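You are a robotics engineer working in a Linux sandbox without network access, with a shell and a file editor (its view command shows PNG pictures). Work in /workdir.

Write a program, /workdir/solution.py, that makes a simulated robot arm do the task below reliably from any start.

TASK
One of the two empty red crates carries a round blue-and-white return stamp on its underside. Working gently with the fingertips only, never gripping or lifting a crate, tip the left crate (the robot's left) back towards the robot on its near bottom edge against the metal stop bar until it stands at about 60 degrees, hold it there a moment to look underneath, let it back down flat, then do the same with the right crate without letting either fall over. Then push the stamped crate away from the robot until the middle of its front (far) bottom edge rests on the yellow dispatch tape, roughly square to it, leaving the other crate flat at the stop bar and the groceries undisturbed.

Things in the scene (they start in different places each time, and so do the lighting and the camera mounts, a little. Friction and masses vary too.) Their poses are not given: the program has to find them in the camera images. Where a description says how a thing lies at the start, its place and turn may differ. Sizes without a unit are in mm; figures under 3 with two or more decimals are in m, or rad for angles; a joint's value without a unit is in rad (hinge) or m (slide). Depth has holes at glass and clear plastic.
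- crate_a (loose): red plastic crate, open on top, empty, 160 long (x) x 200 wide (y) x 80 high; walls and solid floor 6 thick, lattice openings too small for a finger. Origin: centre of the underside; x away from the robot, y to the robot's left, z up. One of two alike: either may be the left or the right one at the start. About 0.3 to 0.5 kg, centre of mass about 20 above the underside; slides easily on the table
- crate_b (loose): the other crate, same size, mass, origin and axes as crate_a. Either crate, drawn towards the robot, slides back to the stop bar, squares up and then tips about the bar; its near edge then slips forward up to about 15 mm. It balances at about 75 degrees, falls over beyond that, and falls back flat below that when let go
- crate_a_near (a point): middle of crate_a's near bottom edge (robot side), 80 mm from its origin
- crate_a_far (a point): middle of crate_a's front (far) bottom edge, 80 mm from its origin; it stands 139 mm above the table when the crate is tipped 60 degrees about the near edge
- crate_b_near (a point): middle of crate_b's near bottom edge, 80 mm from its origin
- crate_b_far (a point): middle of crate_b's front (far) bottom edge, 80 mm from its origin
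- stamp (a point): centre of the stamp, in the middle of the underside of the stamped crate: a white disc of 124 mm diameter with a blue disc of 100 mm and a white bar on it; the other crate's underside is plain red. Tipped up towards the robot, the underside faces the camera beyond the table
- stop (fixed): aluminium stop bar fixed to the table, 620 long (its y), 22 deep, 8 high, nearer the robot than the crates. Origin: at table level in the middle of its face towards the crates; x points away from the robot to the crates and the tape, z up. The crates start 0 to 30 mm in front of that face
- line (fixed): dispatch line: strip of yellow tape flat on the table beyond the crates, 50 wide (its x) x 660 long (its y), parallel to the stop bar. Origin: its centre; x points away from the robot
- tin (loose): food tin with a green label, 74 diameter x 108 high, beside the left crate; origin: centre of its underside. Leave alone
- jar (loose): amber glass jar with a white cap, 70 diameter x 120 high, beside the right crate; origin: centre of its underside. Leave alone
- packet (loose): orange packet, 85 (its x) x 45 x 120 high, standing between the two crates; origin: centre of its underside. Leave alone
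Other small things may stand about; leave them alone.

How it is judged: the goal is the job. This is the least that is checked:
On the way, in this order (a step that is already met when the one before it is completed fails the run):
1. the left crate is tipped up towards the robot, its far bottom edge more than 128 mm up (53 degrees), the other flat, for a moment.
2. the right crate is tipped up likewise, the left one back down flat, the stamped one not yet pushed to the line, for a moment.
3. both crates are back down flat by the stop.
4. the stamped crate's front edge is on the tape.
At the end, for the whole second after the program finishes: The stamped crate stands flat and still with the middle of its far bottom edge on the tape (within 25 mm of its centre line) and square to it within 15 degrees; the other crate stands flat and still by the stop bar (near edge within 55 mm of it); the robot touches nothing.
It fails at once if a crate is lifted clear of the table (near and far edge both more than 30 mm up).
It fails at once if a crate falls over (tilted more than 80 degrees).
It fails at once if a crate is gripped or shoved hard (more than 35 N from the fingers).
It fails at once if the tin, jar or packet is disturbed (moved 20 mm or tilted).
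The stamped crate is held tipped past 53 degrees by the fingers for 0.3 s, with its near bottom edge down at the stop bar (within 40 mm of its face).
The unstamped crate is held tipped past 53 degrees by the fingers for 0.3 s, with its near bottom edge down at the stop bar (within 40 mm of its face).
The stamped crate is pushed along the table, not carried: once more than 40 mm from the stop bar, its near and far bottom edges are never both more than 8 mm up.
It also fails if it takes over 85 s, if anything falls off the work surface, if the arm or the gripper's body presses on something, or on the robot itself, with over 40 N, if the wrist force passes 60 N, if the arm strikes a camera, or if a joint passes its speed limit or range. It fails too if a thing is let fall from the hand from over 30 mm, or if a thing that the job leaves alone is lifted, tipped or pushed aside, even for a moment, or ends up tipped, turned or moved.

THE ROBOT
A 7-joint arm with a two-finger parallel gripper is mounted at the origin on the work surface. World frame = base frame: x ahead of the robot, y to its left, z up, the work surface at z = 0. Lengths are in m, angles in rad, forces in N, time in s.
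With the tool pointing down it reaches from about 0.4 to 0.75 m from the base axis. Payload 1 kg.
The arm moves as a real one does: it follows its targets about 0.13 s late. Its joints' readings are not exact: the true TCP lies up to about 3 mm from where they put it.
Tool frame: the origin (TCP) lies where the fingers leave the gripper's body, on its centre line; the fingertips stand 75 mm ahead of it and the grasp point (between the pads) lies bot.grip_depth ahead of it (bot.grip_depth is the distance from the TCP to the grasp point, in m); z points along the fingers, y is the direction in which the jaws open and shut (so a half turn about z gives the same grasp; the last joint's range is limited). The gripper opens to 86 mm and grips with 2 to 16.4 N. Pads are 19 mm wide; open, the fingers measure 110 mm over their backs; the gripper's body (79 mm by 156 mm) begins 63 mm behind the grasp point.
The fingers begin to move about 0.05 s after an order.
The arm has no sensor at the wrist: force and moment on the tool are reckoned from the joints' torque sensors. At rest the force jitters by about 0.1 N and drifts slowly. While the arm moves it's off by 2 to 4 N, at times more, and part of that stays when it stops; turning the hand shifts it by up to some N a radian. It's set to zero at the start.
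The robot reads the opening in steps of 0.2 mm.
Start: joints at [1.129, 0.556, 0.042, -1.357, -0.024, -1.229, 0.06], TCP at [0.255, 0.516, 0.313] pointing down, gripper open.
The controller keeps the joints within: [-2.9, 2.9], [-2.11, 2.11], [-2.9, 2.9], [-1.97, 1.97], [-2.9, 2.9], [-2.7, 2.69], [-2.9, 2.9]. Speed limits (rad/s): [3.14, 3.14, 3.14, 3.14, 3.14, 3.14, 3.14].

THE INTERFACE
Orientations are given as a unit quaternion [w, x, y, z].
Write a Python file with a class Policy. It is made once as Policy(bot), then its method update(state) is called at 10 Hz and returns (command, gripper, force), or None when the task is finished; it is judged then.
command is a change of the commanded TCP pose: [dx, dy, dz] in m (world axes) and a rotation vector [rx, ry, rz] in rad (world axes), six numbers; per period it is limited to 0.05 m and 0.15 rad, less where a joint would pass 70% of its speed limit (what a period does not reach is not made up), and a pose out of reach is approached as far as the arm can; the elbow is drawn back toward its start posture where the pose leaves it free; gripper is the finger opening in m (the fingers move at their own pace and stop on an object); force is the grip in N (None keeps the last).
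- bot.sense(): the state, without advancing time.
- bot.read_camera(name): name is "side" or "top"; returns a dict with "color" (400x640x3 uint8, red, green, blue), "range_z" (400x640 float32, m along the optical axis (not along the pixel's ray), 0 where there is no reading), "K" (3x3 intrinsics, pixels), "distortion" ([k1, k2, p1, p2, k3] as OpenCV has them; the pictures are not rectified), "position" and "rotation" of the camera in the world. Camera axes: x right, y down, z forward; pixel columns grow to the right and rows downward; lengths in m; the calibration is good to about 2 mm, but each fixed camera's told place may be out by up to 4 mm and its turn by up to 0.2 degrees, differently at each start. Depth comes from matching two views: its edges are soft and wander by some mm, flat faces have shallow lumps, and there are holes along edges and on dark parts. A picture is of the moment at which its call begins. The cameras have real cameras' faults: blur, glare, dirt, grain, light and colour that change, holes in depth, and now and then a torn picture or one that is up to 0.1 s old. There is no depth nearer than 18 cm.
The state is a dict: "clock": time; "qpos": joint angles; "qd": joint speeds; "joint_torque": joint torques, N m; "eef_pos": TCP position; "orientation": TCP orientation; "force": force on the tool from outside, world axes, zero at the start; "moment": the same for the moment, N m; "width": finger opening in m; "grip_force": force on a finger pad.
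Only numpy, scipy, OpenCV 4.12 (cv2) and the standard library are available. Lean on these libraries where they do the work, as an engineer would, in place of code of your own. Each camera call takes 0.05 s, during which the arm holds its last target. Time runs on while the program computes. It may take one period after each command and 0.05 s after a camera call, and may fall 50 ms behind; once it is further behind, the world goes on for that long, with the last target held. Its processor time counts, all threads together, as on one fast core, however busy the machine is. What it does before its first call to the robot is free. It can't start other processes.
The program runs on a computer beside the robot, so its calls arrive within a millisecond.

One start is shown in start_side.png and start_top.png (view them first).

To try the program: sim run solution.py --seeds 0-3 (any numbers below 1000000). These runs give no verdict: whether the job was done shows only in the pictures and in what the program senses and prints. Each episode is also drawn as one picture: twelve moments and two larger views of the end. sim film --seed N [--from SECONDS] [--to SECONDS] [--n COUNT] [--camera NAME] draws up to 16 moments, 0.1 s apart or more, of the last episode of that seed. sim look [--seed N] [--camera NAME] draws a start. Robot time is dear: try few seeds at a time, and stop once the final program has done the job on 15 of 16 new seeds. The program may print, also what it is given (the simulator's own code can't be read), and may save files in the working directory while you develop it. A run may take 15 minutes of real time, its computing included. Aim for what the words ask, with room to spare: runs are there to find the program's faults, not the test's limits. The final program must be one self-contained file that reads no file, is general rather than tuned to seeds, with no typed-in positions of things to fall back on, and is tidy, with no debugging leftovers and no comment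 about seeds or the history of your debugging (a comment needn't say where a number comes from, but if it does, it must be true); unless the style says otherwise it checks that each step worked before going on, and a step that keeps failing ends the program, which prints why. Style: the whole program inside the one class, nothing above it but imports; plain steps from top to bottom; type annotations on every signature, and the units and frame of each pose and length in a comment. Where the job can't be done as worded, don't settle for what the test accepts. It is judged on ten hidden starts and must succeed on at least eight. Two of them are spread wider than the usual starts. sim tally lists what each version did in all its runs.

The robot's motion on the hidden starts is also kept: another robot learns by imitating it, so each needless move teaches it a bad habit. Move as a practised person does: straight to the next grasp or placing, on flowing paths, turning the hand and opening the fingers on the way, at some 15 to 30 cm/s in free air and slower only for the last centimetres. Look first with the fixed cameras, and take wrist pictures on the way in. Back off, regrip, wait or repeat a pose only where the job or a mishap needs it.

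View /workdir/start_side.png

View /workdir/start_top.png

```bash
cd /workdir; ls -la; sim --help; sim tally; nproc; python3 -V
```

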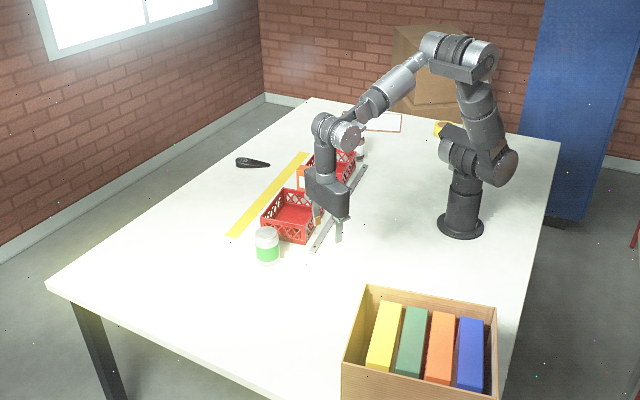

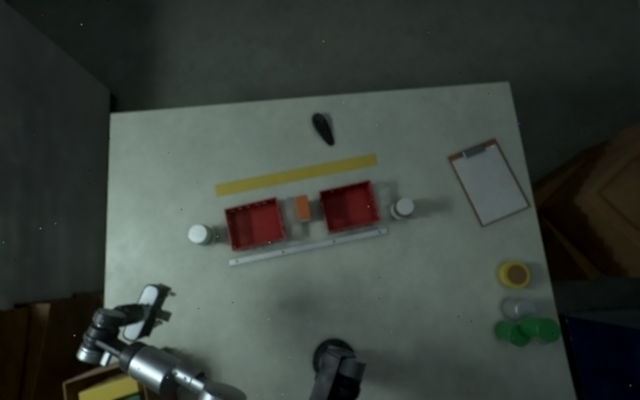

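```text
total 604
drwxr-xr-x  3 agent agent   4096 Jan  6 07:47 .
drwxr-xr-x 23 root  root    4096 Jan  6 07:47 ..
drwxr-xr-x  2 agent agent   4096 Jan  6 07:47 pics
-rw-r--r--  1 agent agent 358544 Jan  1  1970 start_side.png
-rw-r--r--  1 agent agent 244880 Jan  1  1970 start_top.png
usage: sim [-h] {run,look,film,tally} ...

positional arguments:
  {run,look,film,tally}

options:
  -h, --help            show this help message and exit
no runs yet
4
Python 3.13.15
```

```bash
cd /workdir; sim run --help; sim look --help; sim film --help; mkdir -p dev; cat > dev/cap.py <<'E'
import numpy as np, pickle, time
class Policy:
    def __init__(s,bot):
        s.bot=bot
    def update(s,st):
        d={'st':st,'gd':s.bot.grip_depth}
        for n in('top','side'):
            d[n]=[s.bot.read_camera(n) for _ in range(3)]
        print(st, s.bot.grip_depth, [a for a in dir(s.bot) if a[0]!='_'])
        for n in('top','side'):
            c=d[n][0]; print({k:v for k,v in c.items() if k not in('color','range_z')})
        pickle.dump(d,open('/workdir/dev/cap_%d.pkl'%(time.time()*1000),'wb'))
        return None
E
sim run dev/cap.py --seeds 0-5; ls dev pics
```

```text
usage: sim run [-h] [--seeds SEEDS] [--film] program

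positional arguments:
  program

options:
  -h, --help     show this help message and exit
  --seeds SEEDS
  --film
usage: sim look [-h] [--seed SEED] [--camera CAMERA]

options:
  -h, --help       show this help message and exit
  --seed SEED
  --camera CAMERA
usage: sim film [-h] [--seed SEED] [--from START] [--to STOP] [--n N]
                [--camera CAMERA]

options:
  -h, --help       show this help message and exit
  --seed SEED
  --from START
  --to STOP
  --n N
  --camera CAMERA
seed 0: ran (1.6 s)
  peaks (forces smoothed over 0.04 s; joint_speed as a share of its limit): {'wrist_N': 0.91, 'joint_speed': 0.01}
  printed:
    {'clock': 0.0, 'qpos': array([ 1.12856663,  0.56659021,  0.04380598, -1.35827317, -0.02140315,
           -1.22939656,  0.06033904]), 'qd': array([-0.00587881,  0.00921506, -0.00111704, -0.00554421,  0.00295078,
            0.00758872,  0.00019318]), 'joint_torque': array([-7.70171933e-02, -2.99575232e+01, -1.73373971e+00,  1.23865113e+01,
           -6.19215232e-01, -1.08236441e-01,  4.58854874e-03]), 'eef_pos': array([0.25348571, 0.51597334, 0.30655057]), 'orientation': array([ 0.00210963,  0.84919056,  0.52804892, -0.00594049]), 'force': array([0., 0., 0.]), 'moment': array([-0.00230974, -0.00149402, -0.00347421]), 'grip_force': 0.0, 'width': 0.08547} 0.0634 ['PlanningError', 'grip_depth', 'read_camera', 'sense']
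    {'K': array([[365.28888889,   0.        , 319.5       ],
           [  0.        , 365.28888889, 199.5       ],
           [  0.        ,   0.        ,   1.        ]]), 'distortion': array([-0.05,  0.06,  0.  ,  0.  ,  0.  ]), 'position': array([0.32480543, 0.00283556, 1.40735299]), 'rotation': array([-0.06443424,  0.70852601, -0.69976572,  0.06455279])}
    {'K': array([[489.59,   0.  , 316.41],
           [  0.  , 489.59, 177.19],
           [  0.  ,   0.  ,   1.  ]]), 'distortion': array([0., 0., 0., 0., 0.]), 'position': array([-0.21448443,  1.41878377,  1.02572932]), 'rotation': array([ 0.12567655, -0.2182783 ,  0.84449493, -0.47263972])}
seed 1: ran (1.6 s)
  peaks (forces smoothed over 0.04 s; joint_speed as a share of its limit): {'wrist_N': 0.91, 'joint_speed': 0.01}
  printed:
    {'clock': 0.0, 'qpos': array([ 1.12859206,  0.56661351,  0.04377052, -1.35829849, -0.02139597,
           -1.2293293 ,  0.06028877]), 'qd': array([-0.00544377,  0.01031989,  0.00455883, -0.00297057,  0.00332422,
            0.00533056,  0.00104549]), 'joint_torque': array([-7.63600605e-02, -2.99526335e+01, -1.73138906e+00,  1.23923319e+01,
           -6.14859556e-01, -1.06358457e-01,  4.51198931e-03]), 'eef_pos': array([0.25348752, 0.51597722, 0.30653034]), 'orientation': array([ 0.00210881,  0.84917909,  0.52806747, -0.00593009]), 'force': array([0., 0., 0.]), 'moment': array([ 0.00342838, -0.00784399,  0.00232072]), 'grip_force': 0.0, 'width': 0.08547} 0.0634 ['PlanningError', 'grip_depth', 'read_camera', 'sense']
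    {'K': array([[365.28888889,   0.        , 319.5       ],
           [  0.        , 365.28888889, 199.5       ],
           [  0.        ,   0.        ,   1.        ]]), 'distortion': array([-0.05,  0.06,  0.  ,  0.  ,  0.  ]), 'position': array([0.32663854, 0.02275657, 1.3908287 ]), 'rotation': array([-0.05841769,  0.70964991, -0.6982329 ,  0.07385934])}
    {'K': array([[489.59,   0.  , 316.41],
           [  0.  , 489.59, 177.19],
           [  0.  ,   0.  ,   1.  ]]), 'distortion': array([0., 0., 0., 0., 0.]), 'position': array([-0.19806204,  1.4164265 ,  1.02131148]), 'rotation': array([ 0.12145445, -0.21291886,  0.84526904, -0.47479955])}
seed 2: ran (1.6 s)
  peaks (forces smoothed over 0.04 s; joint_speed as a share of its limit): {'wrist_N': 0.91, 'joint_speed': 0.01}
  printed:
    {'clock': 0.0, 'qpos': array([ 1.12862629,  0.56661438,  0.04378688, -1.35827554, -0.02142364,
           -1.2293089 ,  0.06030572]), 'qd': array([-0.00104933,  0.01150687,  0.00312962, -0.00771306,  0.00295697,
            0.00381259,  0.00012588]), 'joint_torque': array([-7.71054052e-02, -2.99571217e+01, -1.73869709e+00,  1.23864579e+01,
           -6.17875649e-01, -1.07904585e-01, -7.00426342e-04]), 'eef_pos': array([0.25347453, 0.51600036, 0.30653757]), 'orientation': array([ 0.0021037 ,  0.84916865,  0.52808454, -0.00590751]), 'force': array([0., 0., 0.]), 'moment': array([ 0.00086343,  0.00450455, -0.00245335]), 'grip_force': 0.0, 'width': 0.08547} 0.0634 ['PlanningError', 'grip_depth', 'read_camera', 'sense']
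    {'K': array([[365.28888889,   0.        , 319.5       ],
           [  0.        , 365.28888889, 199.5       ],
           [  0.        ,   0.        ,   1.        ]]), 'distortion': array([-0.05,  0.06,  0.  ,  0.  ,  0.  ]), 'position': array([ 0.32270419, -0.00494564,  1.38984031]), 'rotation': array([-0.07316933,  0.70424227, -0.70399964,  0.05543997])}
    {'K': array([[489.59,   0.  , 316.41],
           [  0.  , 489.59, 177.19],
           [  0.  ,   0.  ,   1.  ]]), 'distortion': array([0., 0., 0., 0., 0.]), 'position': array([-0.21361618,  1.42610446,  1.02908012]), 'rotation': array([ 0.12040758, -0.22855956,  0.83976974, -0.4775451 ])}
seed 3: ran (1.6 s)
  peaks (forces smoothed over 0.04 s; joint_speed as a share of its limit): {'wrist_N': 0.91, 'joint_speed': 0.01}
  printed:
    {'clock': 0.0, 'qpos': array([ 1.12860162,  0.56660981,  0.04376148, -1.35827843, -0.02136174,
           -1.2293427 ,  0.06031374]), 'qd': array([-0.00260222,  0.01209401,  0.00075969, -0.00702039,  0.00151566,
            0.00126226, -0.00026208]), 'joint_torque': array([-7.21410932e-02, -2.99550336e+01, -1.73614423e+00,  1.23819924e+01,
           -6.18002772e-01, -1.05066485e-01,  5.53248896e-03]), 'eef_pos': array([0.25348062, 0.51598304, 0.30653813]), 'orientation': array([ 0.00209495,  0.84918838,  0.52805256, -0.00593374]), 'force': array([0., 0., 0.]), 'moment': array([-0.00228174, -0.00317203, -0.00485058]), 'grip_force': 0.0, 'width': 0.08547} 0.0634 ['PlanningError', 'grip_depth', 'read_camera', 'sense']
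    {'K': array([[365.28888889,   0.        , 319.5       ],
           [  0.        , 365.28888889, 199.5       ],
           [  0.        ,   0.        ,   1.        ]]), 'distortion': array([-0.05,  0.06,  0.  ,  0.  ,  0.  ]), 'position': array([ 0.35234025, -0.00988191,  1.42220375]), 'rotation': array([-0.05474156,  0.70986019, -0.70042982,  0.04999948])}
    {'K': array([[489.59,   0.  , 316.41],
           [  0.  , 489.59, 177.19],
           [  0.  ,   0.  ,   1.  ]]), 'distortion': array([0., 0., 0., 0., 0.]), 'position': array([-0.19776661,  1.4267682 ,  1.0191333 ]), 'rotation': array([ 0.11813912, -0.22277697,  0.84464417, -0.47221796])}
seed 4: ran (1.6 s)
  peaks (forces smoothed over 0.04 s; joint_speed as a share of its limit): {'wrist_N': 0.91, 'joint_speed': 0.01}
  printed:
    {'clock': 0.0, 'qpos': array([ 1.12859805,  0.56661458,  0.0437797 , -1.35825804, -0.02139066,
           -1.22934443,  0.06025856]), 'qd': array([-3.76398724e-03,  9.12605378e-03, -1.90007043e-05, -4.84258925e-03,
            2.65664647e-03,  2.47645703e-03, -2.69789612e-04]), 'joint_torque': array([-7.53506543e-02, -2.99610789e+01, -1.73793108e+00,  1.23873546e+01,
           -6.20227153e-01, -1.01467405e-01, -1.88495364e-03]), 'eef_pos': array([0.25348433, 0.51599151, 0.30654228]), 'orientation': array([ 0.00209776,  0.84916824,  0.52808505, -0.00592293]), 'force': array([0., 0., 0.]), 'moment': array([ 0.00900956, -0.00647104,  0.00967523]), 'grip_force': 0.0, 'width': 0.08547} 0.0634 ['PlanningError', 'grip_depth', 'read_camera', 'sense']
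    {'K': array([[365.28888889,   0.        , 319.5       ],
           [  0.        , 365.28888889, 199.5       ],
           [  0.        ,   0.        ,   1.        ]]), 'distortion': array([-0.05,  0.06,  0.  ,  0.  ,  0.  ]), 'position': array([ 0.34167296, -0.00487252,  1.41479152]), 'rotation': array([ 0.06480368, -0.6946032 ,  0.71362979, -0.06371342])}
    {'K': array([[489.59,   0.  , 316.41],
           [  0.  , 489.59, 177.19],
           [  0.  ,   0.  ,   1.  ]]), 'distortion': array([0., 0., 0., 0., 0.]), 'position': array([-0.22040362,  1.42720211,  1.02104506]), 'rotation': array([ 0.13034739, -0.21811349,  0.84395817, -0.47240943])}
seed 5: ran (1.6 s)
  peaks (forces smoothed over 0.04 s; joint_speed as a share of its limit): {'wrist_N': 0.91, 'joint_speed': 0.01}
  printed:
    {'clock': 0.0, 'qpos': array([ 1.12860354,  0.56658762,  0.04377308, -1.35831721, -0.02138583,
           -1.22937638,  0.06025085]), 'qd': array([-0.00436302,  0.00781005,  0.00225144, -0.00559059,  0.00282698,
           -0.00067973, -0.00199463]), 'joint_torque': array([-7.33111760e-02, -2.99622666e+01, -1.73344960e+00,  1.23797417e+01,
           -6.21109510e-01, -1.09118932e-01,  6.58395815e-03]), 'eef_pos': array([0.25347117, 0.51596477, 0.30653866]), 'orientation': array([ 0.00211624,  0.84916614,  0.52808805, -0.00594924]), 'force': array([0., 0., 0.]), 'moment': array([-0.00076141,  0.00203806,  0.00326703]), 'grip_force': 0.0, 'width': 0.08547} 0.0634 ['PlanningError', 'grip_depth', 'read_camera', 'sense']
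    {'K': array([[365.28888889,   0.        , 319.5       ],
           [  0.        , 365.28888889, 199.5       ],
           [  0.        ,   0.        ,   1.        ]]), 'distortion': array([-0.05,  0.06,  0.  ,  0.  ,  0.  ]), 'position': array([0.32948011, 0.00317475, 1.42226098]), 'rotation': array([ 0.05990983, -0.70260687,  0.70620647, -0.06345718])}
    {'K': array([[489.59,   0.  , 316.41],
           [  0.  , 489.59, 177.19],
           [  0.  ,   0.  ,   1.  ]]), 'distortion': array([0., 0., 0., 0., 0.]), 'position': array([-0.20784944,  1.41613994,  1.03854926]), 'rotation': array([ 0.12543965, -0.2106233 ,  0.84806571, -0.46977364])}
6 run
dev:
cap.py
cap_1799221727771.pkl
cap_1799221727787.pkl
cap_1799221727823.pkl
cap_1799221727832.pkl
cap_1799221731338.pkl
cap_1799221731629.pkl

pics:
```

```bash
cd /workdir; sim look --seed 0; sim look --seed 0 --camera top; sim film --seed 0 --n 2; ls -la pics
cat > dev/v.py <<'E'
import pickle,glob,cv2,numpy as np
fs=sorted(glob.glob('dev/cap_*.pkl'))
T=[];S=[]
for f in fs:
    d=pickle.load(open(f,'rb'))
    T.append(cv2.resize(d['top'][0]['color'][110:290,170:450,::-1],None,fx=2.5,fy=2.5,interpolation=cv2.INTER_CUBIC))
    S.append(cv2.resize(d['side'][0]['color'][110:290,170:450,::-1],None,fx=2.5,fy=2.5,interpolation=cv2.INTER_CUBIC))
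for n,A in(('t',T),('s',S)):
    cv2.imwrite(f'dev/{n}.png',np.vstack([np.hstack(A[i:i+2]) for i in(0,2,4)]))
E
python3 dev/v.py
```

View /workdir/dev/t.png

View /workdir/dev/s.png

```text
picture: /workdir/pics/look_1.png
picture: /workdir/pics/look_2.png
picture: /workdir/pics/part_0_0.png
total 1080
drwxr-xr-x 2 agent agent   4096 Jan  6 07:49 .
drwxr-xr-x 4 agent agent   4096 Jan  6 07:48 ..
-rw-r--r-- 1 agent agent 345172 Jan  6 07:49 look_1.png
-rw-r--r-- 1 agent agent 243078 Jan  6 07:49 look_2.png
-rw-r--r-- 1 agent agent 501712 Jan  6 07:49 part_0_0.png
```

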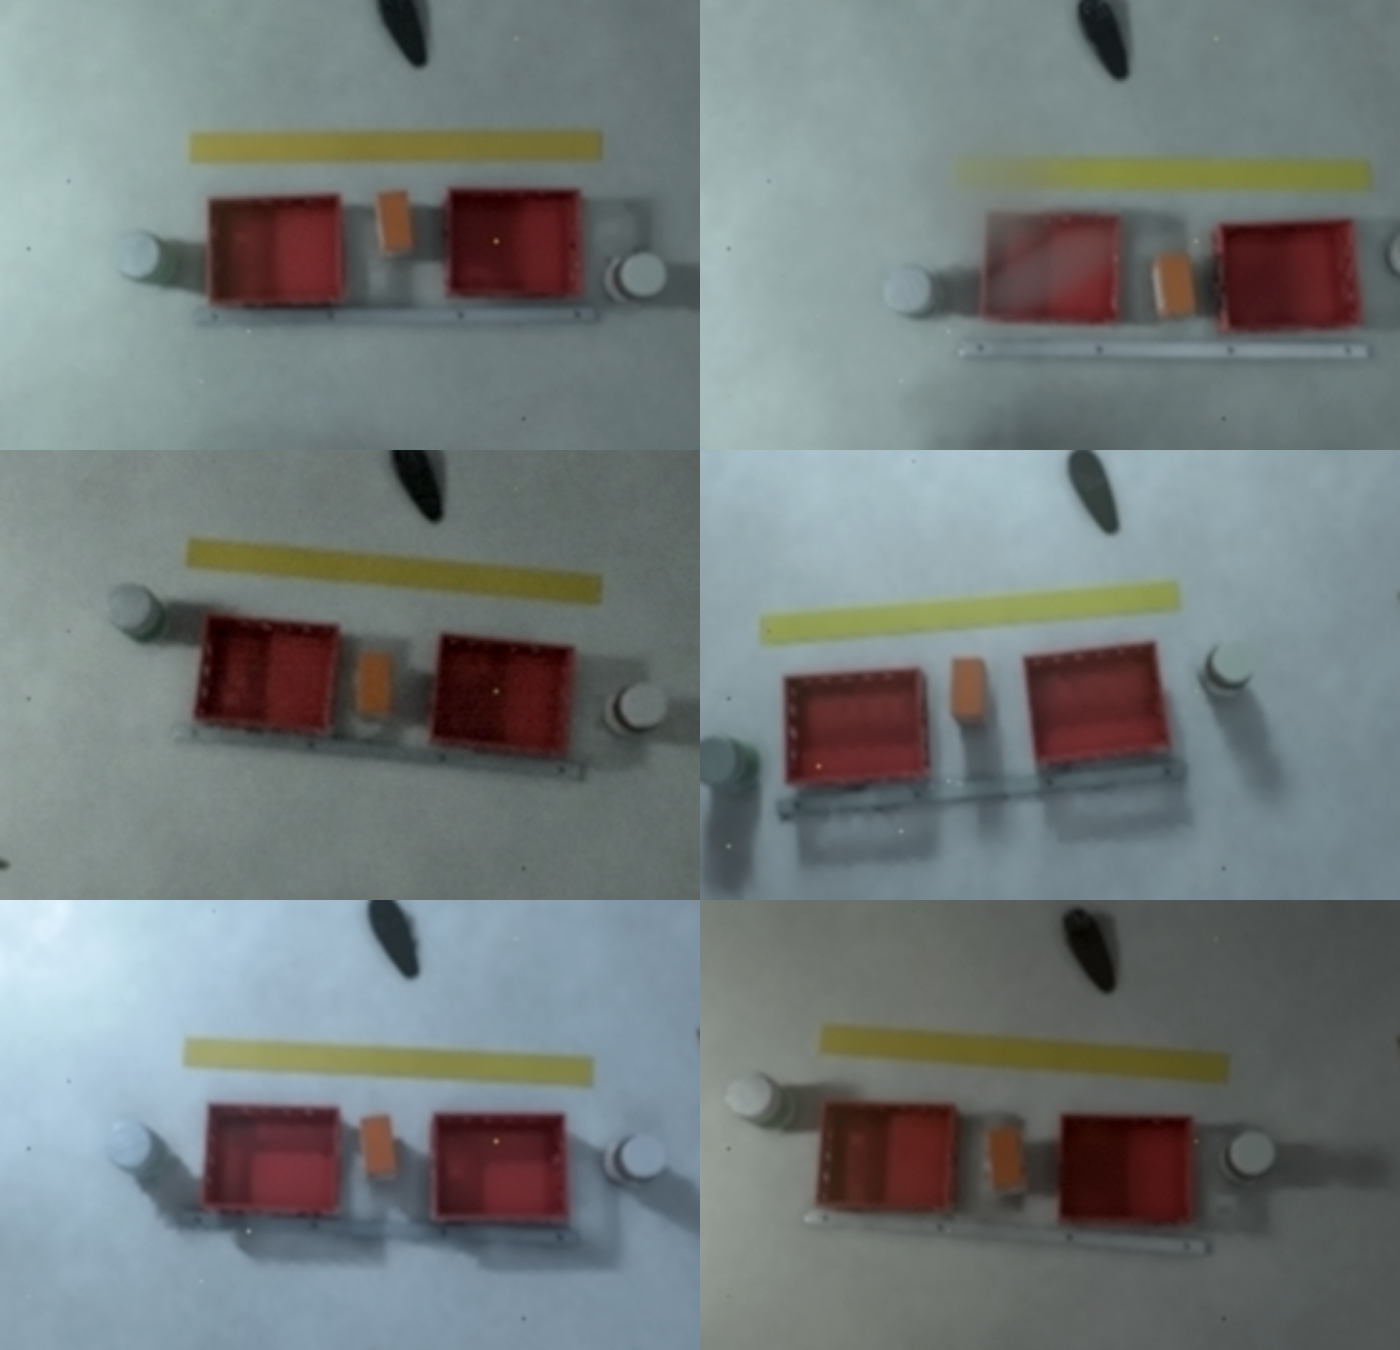

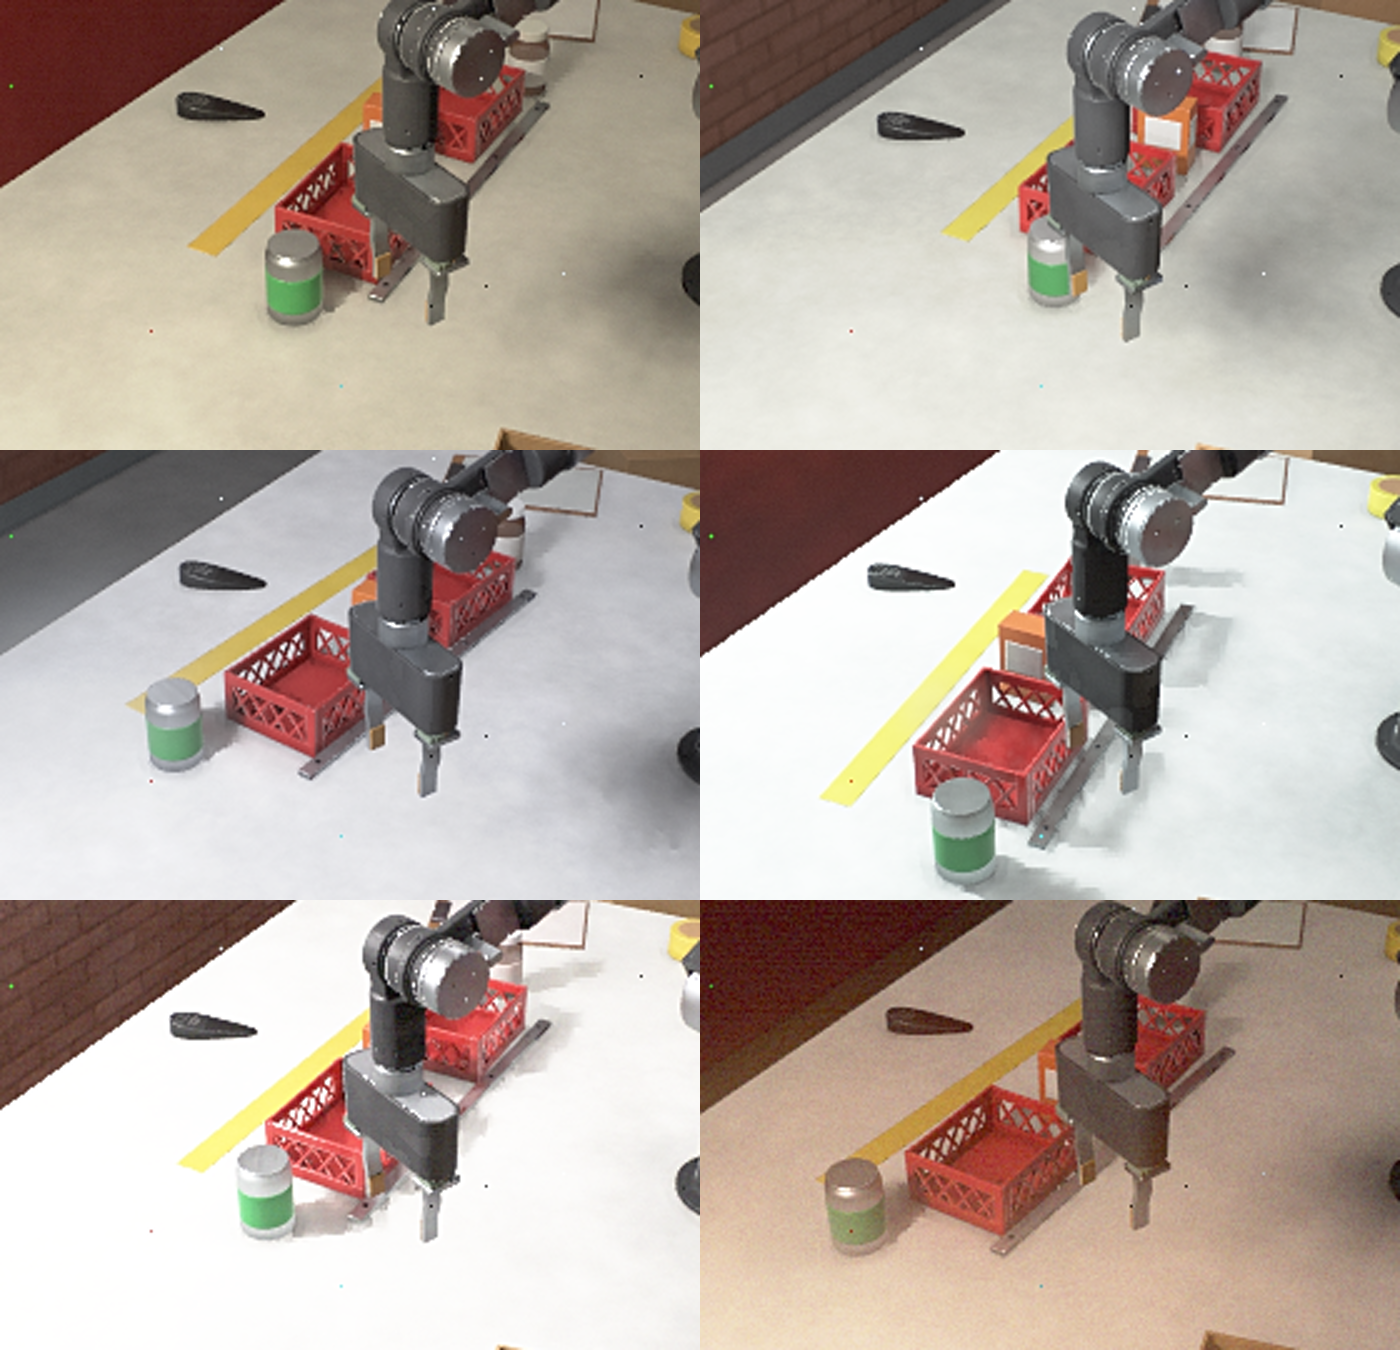

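```bash
cd /workdir; sim look --seed 0 --camera front; sim film --seed 0 --n 1 --camera front
cat > dev/g.py <<'E'
import pickle,glob,numpy as np
from scipy.spatial.transform import Rotation as R
for f in sorted(glob.glob('dev/cap_*.pkl')):
    d=pickle.load(open(f,'rb'))
    for n in('top','side'):
        p=d[n][0]['position']
        out=[]
        for y in(.2,-.2):
            v=p-np.array([.47,y,.07]); v/=np.linalg.norm(v)
            out.append(max(np.degrees(np.arcsin(v@[np.sin(t)*np.cos(a),np.sin(t)*np.sin(a),-np.cos(t)])) for t in np.radians([60,70,75]) for a in np.radians([-10,0,10])))
        print(n,p.round(2),np.round(out))
E
python3 dev/g.py
```

View /workdir/pics/part_0_0.png

```text
top [ 0.35 -0.01  1.42] [-18. -18.]
side [-0.2   1.43  1.02] [-24. -18.]
top [0.32 0.   1.41] [-19. -19.]
side [-0.21  1.42  1.03] [-24. -18.]
top [ 0.32 -0.    1.39] [-19. -20.]
side [-0.21  1.43  1.03] [-24. -18.]
top [0.33 0.02 1.39] [-20. -19.]
side [-0.2   1.42  1.02] [-24. -18.]
top [0.33 0.   1.42] [-19. -19.]
side [-0.21  1.42  1.04] [-24. -18.]
top [ 0.34 -0.    1.41] [-19. -19.]
side [-0.22  1.43  1.02] [-24. -18.]
refused: cameras: side, top
refused: cameras: side, top
```

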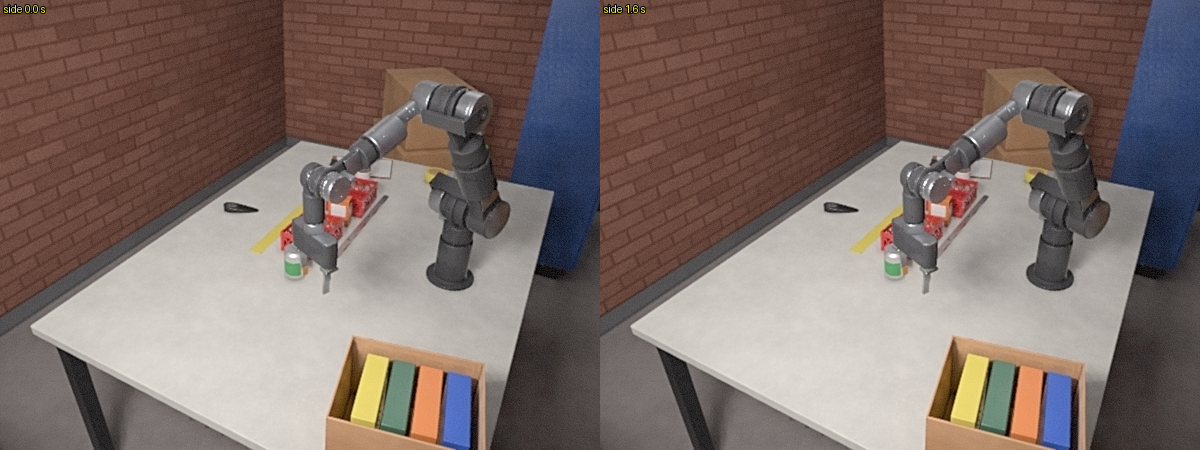

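```bash
cd /workdir; cat > dev/lib.py <<'E'
import pickle,glob,cv2,numpy as np
from scipy.spatial.transform import Rotation as R
def rot(c): return R.from_quat(c['rotation'],scalar_first=True).as_matrix()
def proj(c,P):
    P=np.asarray(P,float); q=(P.reshape(-1,3)-c['position'])@rot(c)
    n=q[:,:2]/q[:,2:]; r2=(n**2).sum(1,keepdims=True); k=c['distortion']
    n=n*(1+k[0]*r2+k[1]*r2**2)
    return (n*np.diag(c['K'])[:2]+c['K'][:2,2]).reshape(P.shape[:-1]+(2,))
def cloud(c):
    v,u=np.mgrid[:400,:640]
    n=cv2.undistortPoints(np.dstack([u,v]).reshape(-1,1,2).astype(np.float32),c['K'],c['distortion']).reshape(400,640,2)
    r=np.dstack([n,np.ones((400,640))])
    P=(r*c['range_z'][...,None])@rot(c).T+c['position']; P[c['range_z']==0]=np.nan
    return P
def ortho(c,img,z,x0=.3,x1=.9,y0=-.55,y1=.55,s=.002):
    X,Y=np.meshgrid(np.arange(x1,x0,-s),np.arange(y1,y0,-s),indexing='ij')
    uv=proj(c,np.dstack([X,Y,X*0+z])).astype(np.float32)
    return cv2.remap(img,uv,None,cv2.INTER_LINEAR)
E
cat > dev/v2.py <<'E'
from lib import *
rows=[]
for f in sorted(glob.glob('cap_*.pkl'))[:4]:
    d=pickle.load(open(f,'rb')); r=[]
    c=d['top'][0]; r.append(ortho(c,c['color'][...,::-1].copy(),0))
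    for n in('top','side'):
        c=d[n][0]; z=cloud(c)[...,2].astype(np.float32)
        o=ortho(c,z,0); print(n,np.nanpercentile(o[:40],[5,50,95]))
        im=cv2.applyColorMap(np.clip(np.nan_to_num(np.sign(o)*np.sqrt(abs(o))+.1)/.45*255,0,255).astype(np.uint8),cv2.COLORMAP_TURBO); im[np.isnan(o)]=0; r.append(im)
    rows.append(np.hstack(r))
cv2.imwrite('t.png',np.vstack(rows))
E
cd dev; python3 v2.py
```

View /workdir/dev/t.png

```text
top [-0.00207154  0.00479251  0.01212553]
side [-0.00228969  0.00374025  0.01626467]
top [-0.00510516  0.0011679   0.00871344]
side [-0.01574265 -0.00949867  0.00051317]
top [-0.00626776  0.00011675  0.00742155]
side [-0.00908912 -0.00132904  0.54551221]
top [-0.01247503 -0.00533847  0.00300465]
side [-0.01319382 -0.00505133  0.0134207 ]
```

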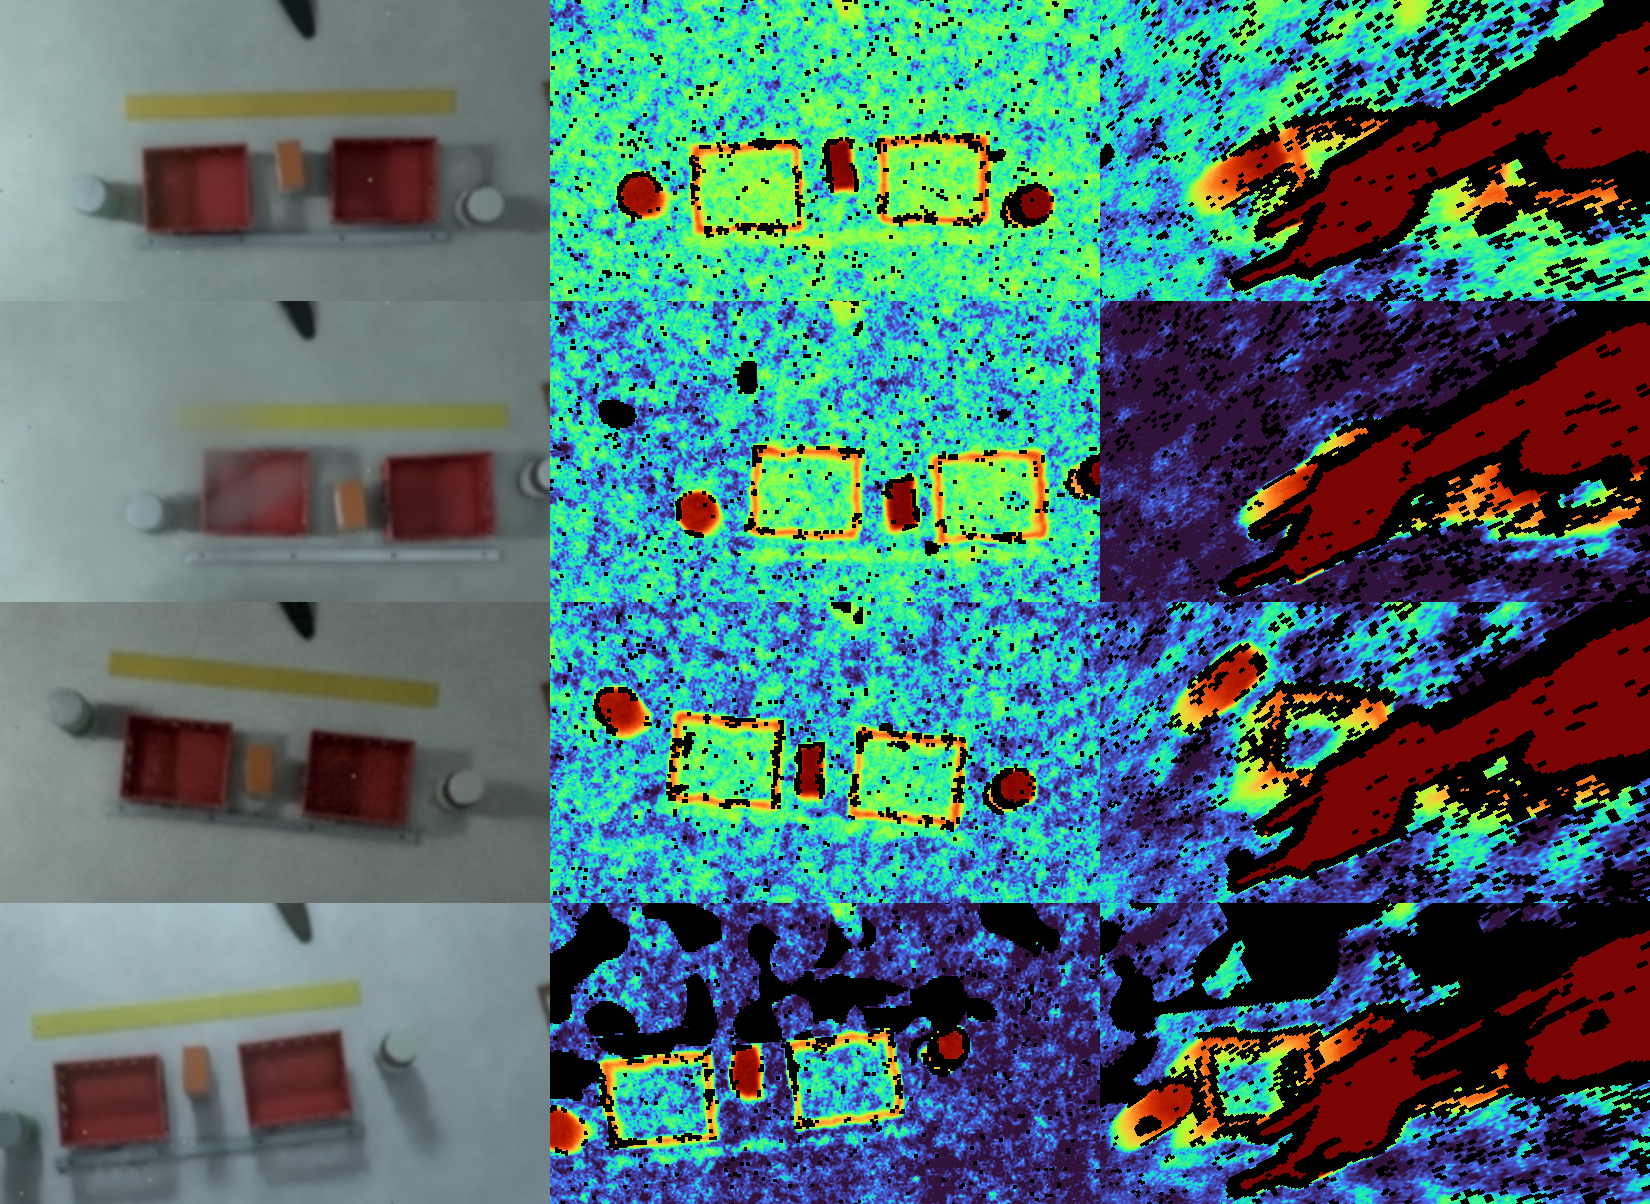

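```bash
cd /workdir/dev; cat > per.py <<'E'
from lib import *
from scipy.optimize import least_squares
from scipy import ndimage as ndi
def Rz(a): return R.from_euler('z',a).as_matrix()
def balanced(c):
    X,Y=np.meshgrid(np.linspace(.3,.9,30),np.linspace(-.5,.5,40))
    im=c['color'].astype(np.float32)
    t=cv2.remap(im,proj(c,np.dstack([X,Y,0*X])).astype(np.float32),None,cv2.INTER_NEAREST).reshape(-1,3)
    return im/np.median(t,0)
def fit(c,img,corners,p,reach=4):
    p=np.array(p,float)
    s=np.arange(-reach,reach+.01,.25)
    for it in range(3):
        uv=proj(c,corners(p)); h=cv2.convexHull(uv.astype(np.float32),returnPoints=False)[:,0]
        I=[];J=[];T=[]
        for i,j in zip(h,np.roll(h,-1)):
            L=np.linalg.norm(uv[i]-uv[j])
            for t in np.arange(3,L-3,1.5): I.append(i);J.append(j);T.append(t/L)
        T=np.array(T)[:,None]
        pts=lambda p:(lambda C:proj(c,C[I]*(1-T)+C[J]*T))(corners(p))
        q=pts(p); d=uv[J]-uv[I]; n=np.c_[d[:,1],-d[:,0]]; n/=np.linalg.norm(n,axis=1)[:,None]; n*=np.sign(((q-uv.mean(0))*n).sum(1))[:,None]
        g=q[:,None]+n[:,None]*s[:,None]
        pr=ndi.map_coordinates(img,[g[...,1],g[...,0]],order=1)
        gr=-ndi.gaussian_filter1d(pr,3,axis=1,order=1,mode='nearest')
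        off=s[gr.argmax(1)]; w=np.clip(gr.max(1)/np.percentile(gr.max(1),60),0,1)
        r=least_squares(lambda p:w*(((pts(p)-q)*n).sum(1)-off),p,loss='cauchy',f_scale=.5,x_scale=.01); p=r.x
    return p,np.median(abs(r.fun))
box=np.array([[x,y,z] for x in(-.08,.08) for y in(-.1,.1) for z in(0,.08)])
strip=np.array([[x,y,0] for x in(-.025,.025) for y in(-.33,.33)])
def place(M): return lambda p:M@Rz(p[2]).T+[p[0],p[1],0]
def grid(p,xs,ys,z):
    X,Y=np.meshgrid(xs,ys,indexing='ij'); return np.dstack([X,Y,X*0+z])@Rz(p[2]).T+[p[0],p[1],0]
def samp(c,img,G): return cv2.remap(img,proj(c,G).astype(np.float32),None,cv2.INTER_LINEAR)
def scene(c):
    im=balanced(c); r,g,b=im.transpose(2,0,1)
    red=r-g; yel=np.minimum(r,g)-b
    xs=np.arange(.3,.95,.005); ys=np.arange(-.6,.6,.005); best=(-1,)
    ym=np.clip((yel-abs(r-g))/(r+g+.1)*8,0,1)
    for a in np.radians(np.arange(-30,31,2)):
        G=grid([0,0,a],xs,ys,0); m=cv2.blur(samp(c,ym,G),(132,10)); k=np.unravel_index(m.argmax(),m.shape)
        if m[k]>best[0]: best=(m[k],G[k][0],G[k][1],a)
    tape,e=fit(c,yel,place(strip),best[1:])
    rm=np.clip((r-g-1.5*abs(g-b))/(r+g+.1)*8,0,1); out=[]
    G=grid(tape,np.arange(-.35,0,.004),np.arange(-.45,.45,.004),.06); m=cv2.blur(samp(c,rm,G),(50,40))
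    for i in range(2):
        k=np.unravel_index(m.argmax(),m.shape); m[:,max(0,k[1]-50):k[1]+50]=0
        out.append(fit(c,red,place(box),[*G[k][:2],tape[2]]))
    out.sort(key=lambda o:-o[0][1])
    return tape,out
if __name__=='__main__':
    rows=[]
    for f in sorted(glob.glob('cap_*.pkl')):
        d=pickle.load(open(f,'rb'))
        for c in d['top']:
            tape,out=scene(c)
            print(tape.round(4),[(np.r_[(o[0][:2]-tape[:2])@Rz(tape[2])[:2,:2],o[0][2]-tape[2]].round(4),round(o[1],2)) for o in out])
        xs=np.arange(-.2,-.4,-.001); G=grid(tape,xs,np.arange(-.36,.36,.002),.008)
        o=samp(c,c['color'][...,::-1].copy(),G)
        z=samp(c,cloud(c)[...,2].astype(np.float32),G); zp=np.nanmedian(z[:,30:-30],1); zp-=np.median(zp[-40:])
        gp=np.median(o[:,30:-30,1],1)
        pl=np.zeros((200,200,3),np.uint8)
        for i in range(200): cv2.circle(pl,(int(np.clip(30+zp[i]*8000,0,199)),i),1,(0,255,0)); cv2.circle(pl,(int(gp[i]),i),1,(255,255,255))
        for oo in out:
            k=int((-.2-((oo[0][:2]-tape[:2])@Rz(tape[2])[:2,0]-.08))*1000); pl[k,:]=(0,0,255)
        rows.append(np.hstack([o,pl]))
        # side overlay
        c=d['side'][0]; im=cv2.resize(c['color'][...,::-1],None,fx=3,fy=3,interpolation=cv2.INTER_CUBIC)
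        for P in [place(box)(o[0]) for o in out]+[place(strip)(tape)]:
            for u in proj(c,P): cv2.circle(im,tuple(int(round(x)) for x in(u+.5)*3-.5),2,(255,0,0),-1)
        rows[-1]=np.hstack([cv2.resize(rows[-1],(1120,400)),im[420:820,600:1200]])
    cv2.imwrite('t.png',np.vstack(rows[:3]));cv2.imwrite('s.png',np.vstack(rows[3:]))
E
python3 per.py
```

View /workdir/dev/t.png

View /workdir/dev/s.png

```text
[ 0.6921 -0.0283  0.0196] [(array([-0.1703,  0.1838,  0.0236]), np.float64(0.18)), (array([-0.1617, -0.1759, -0.0088]), np.float64(0.24))]
[ 0.6918 -0.0282  0.0188] [(array([-0.1704,  0.1838,  0.0215]), np.float64(0.17)), (array([-0.1607, -0.1766, -0.0096]), np.float64(0.25))]
[ 0.6919 -0.0291  0.0197] [(array([-0.1701,  0.1851,  0.024 ]), np.float64(0.18)), (array([-0.1612, -0.1754, -0.0055]), np.float64(0.24))]
[ 0.6691 -0.1331  0.0044] [(array([-0.1573,  0.1723, -0.0307]), np.float64(0.45)), (array([-0.167 , -0.1798,  0.0425]), np.float64(0.25))]
[ 0.669  -0.1324  0.0047] [(array([-0.1578,  0.1715, -0.0231]), np.float64(0.33)), (array([-0.167 , -0.1804,  0.0411]), np.float64(0.28))]
[ 0.6691 -0.1332  0.0043] [(array([-0.1575,  0.1724, -0.033 ]), np.float64(0.39)), (array([-0.1669, -0.1799,  0.0395]), np.float64(0.25))]
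[ 0.7457  0.0044 -0.0987] [(array([-0.1885,  0.1702,  0.0102]), np.float64(0.31)), (array([-0.1875, -0.1804, -0.0101]), np.float64(0.3))]
[ 0.7455  0.0051 -0.099 ] [(array([-0.1882,  0.1696,  0.0086]), np.float64(0.26)), (array([-0.1874, -0.181 , -0.0067]), np.float64(0.26))]
[ 0.7456  0.0047 -0.0991] [(array([-0.189 ,  0.1699,  0.0075]), np.float64(0.42)), (array([-0.1874, -0.1809, -0.0147]), np.float64(0.26))]
[0.688  0.1593 0.1078] [(array([-0.1692,  0.1828, -0.0259]), np.float64(0.26)), (array([-0.1657, -0.1782,  0.0234]), np.float64(0.27))]
[0.688  0.1591 0.107 ] [(array([-0.169 ,  0.1825, -0.0216]), np.float64(0.25)), (array([-0.1653, -0.1749,  0.0308]), np.float64(0.29))]
[0.6877 0.1601 0.1083] [(array([-0.1686,  0.1822, -0.029 ]), np.float64(0.27)), (array([-0.1655, -0.1791,  0.0238]), np.float64(0.3))]
[ 0.684  -0.0227 -0.0541] [(array([-0.17  ,  0.1674,  0.0209]), np.float64(0.19)), (array([-0.1656, -0.1777,  0.0453]), np.float64(0.22))]
[ 0.6839 -0.0239 -0.0543] [(array([-0.1699,  0.1685,  0.0215]), np.float64(0.2)), (array([-0.1655, -0.1766,  0.0459]), np.float64(0.23))]
[ 0.684  -0.0235 -0.0551] [(array([-0.1704,  0.1679,  0.0213]), np.float64(0.18)), (array([-0.1661, -0.1767,  0.0522]), np.float64(0.21))]
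[ 0.7205  0.075  -0.1042] [(array([-0.1857,  0.1898,  0.0647]), np.float64(0.47)), (array([-0.1794, -0.1733,  0.0608]), np.float64(0.27))]
[ 0.7203  0.0739 -0.1036] [(array([-0.1855,  0.1906,  0.07  ]), np.float64(0.51)), (array([-0.18  , -0.1723,  0.0579]), np.float64(0.26))]
[ 0.7204  0.075  -0.1043] [(array([-0.1857,  0.1897,  0.0698]), np.float64(0.52)), (array([-0.1799, -0.1739,  0.0561]), np.float64(0.37))]
```

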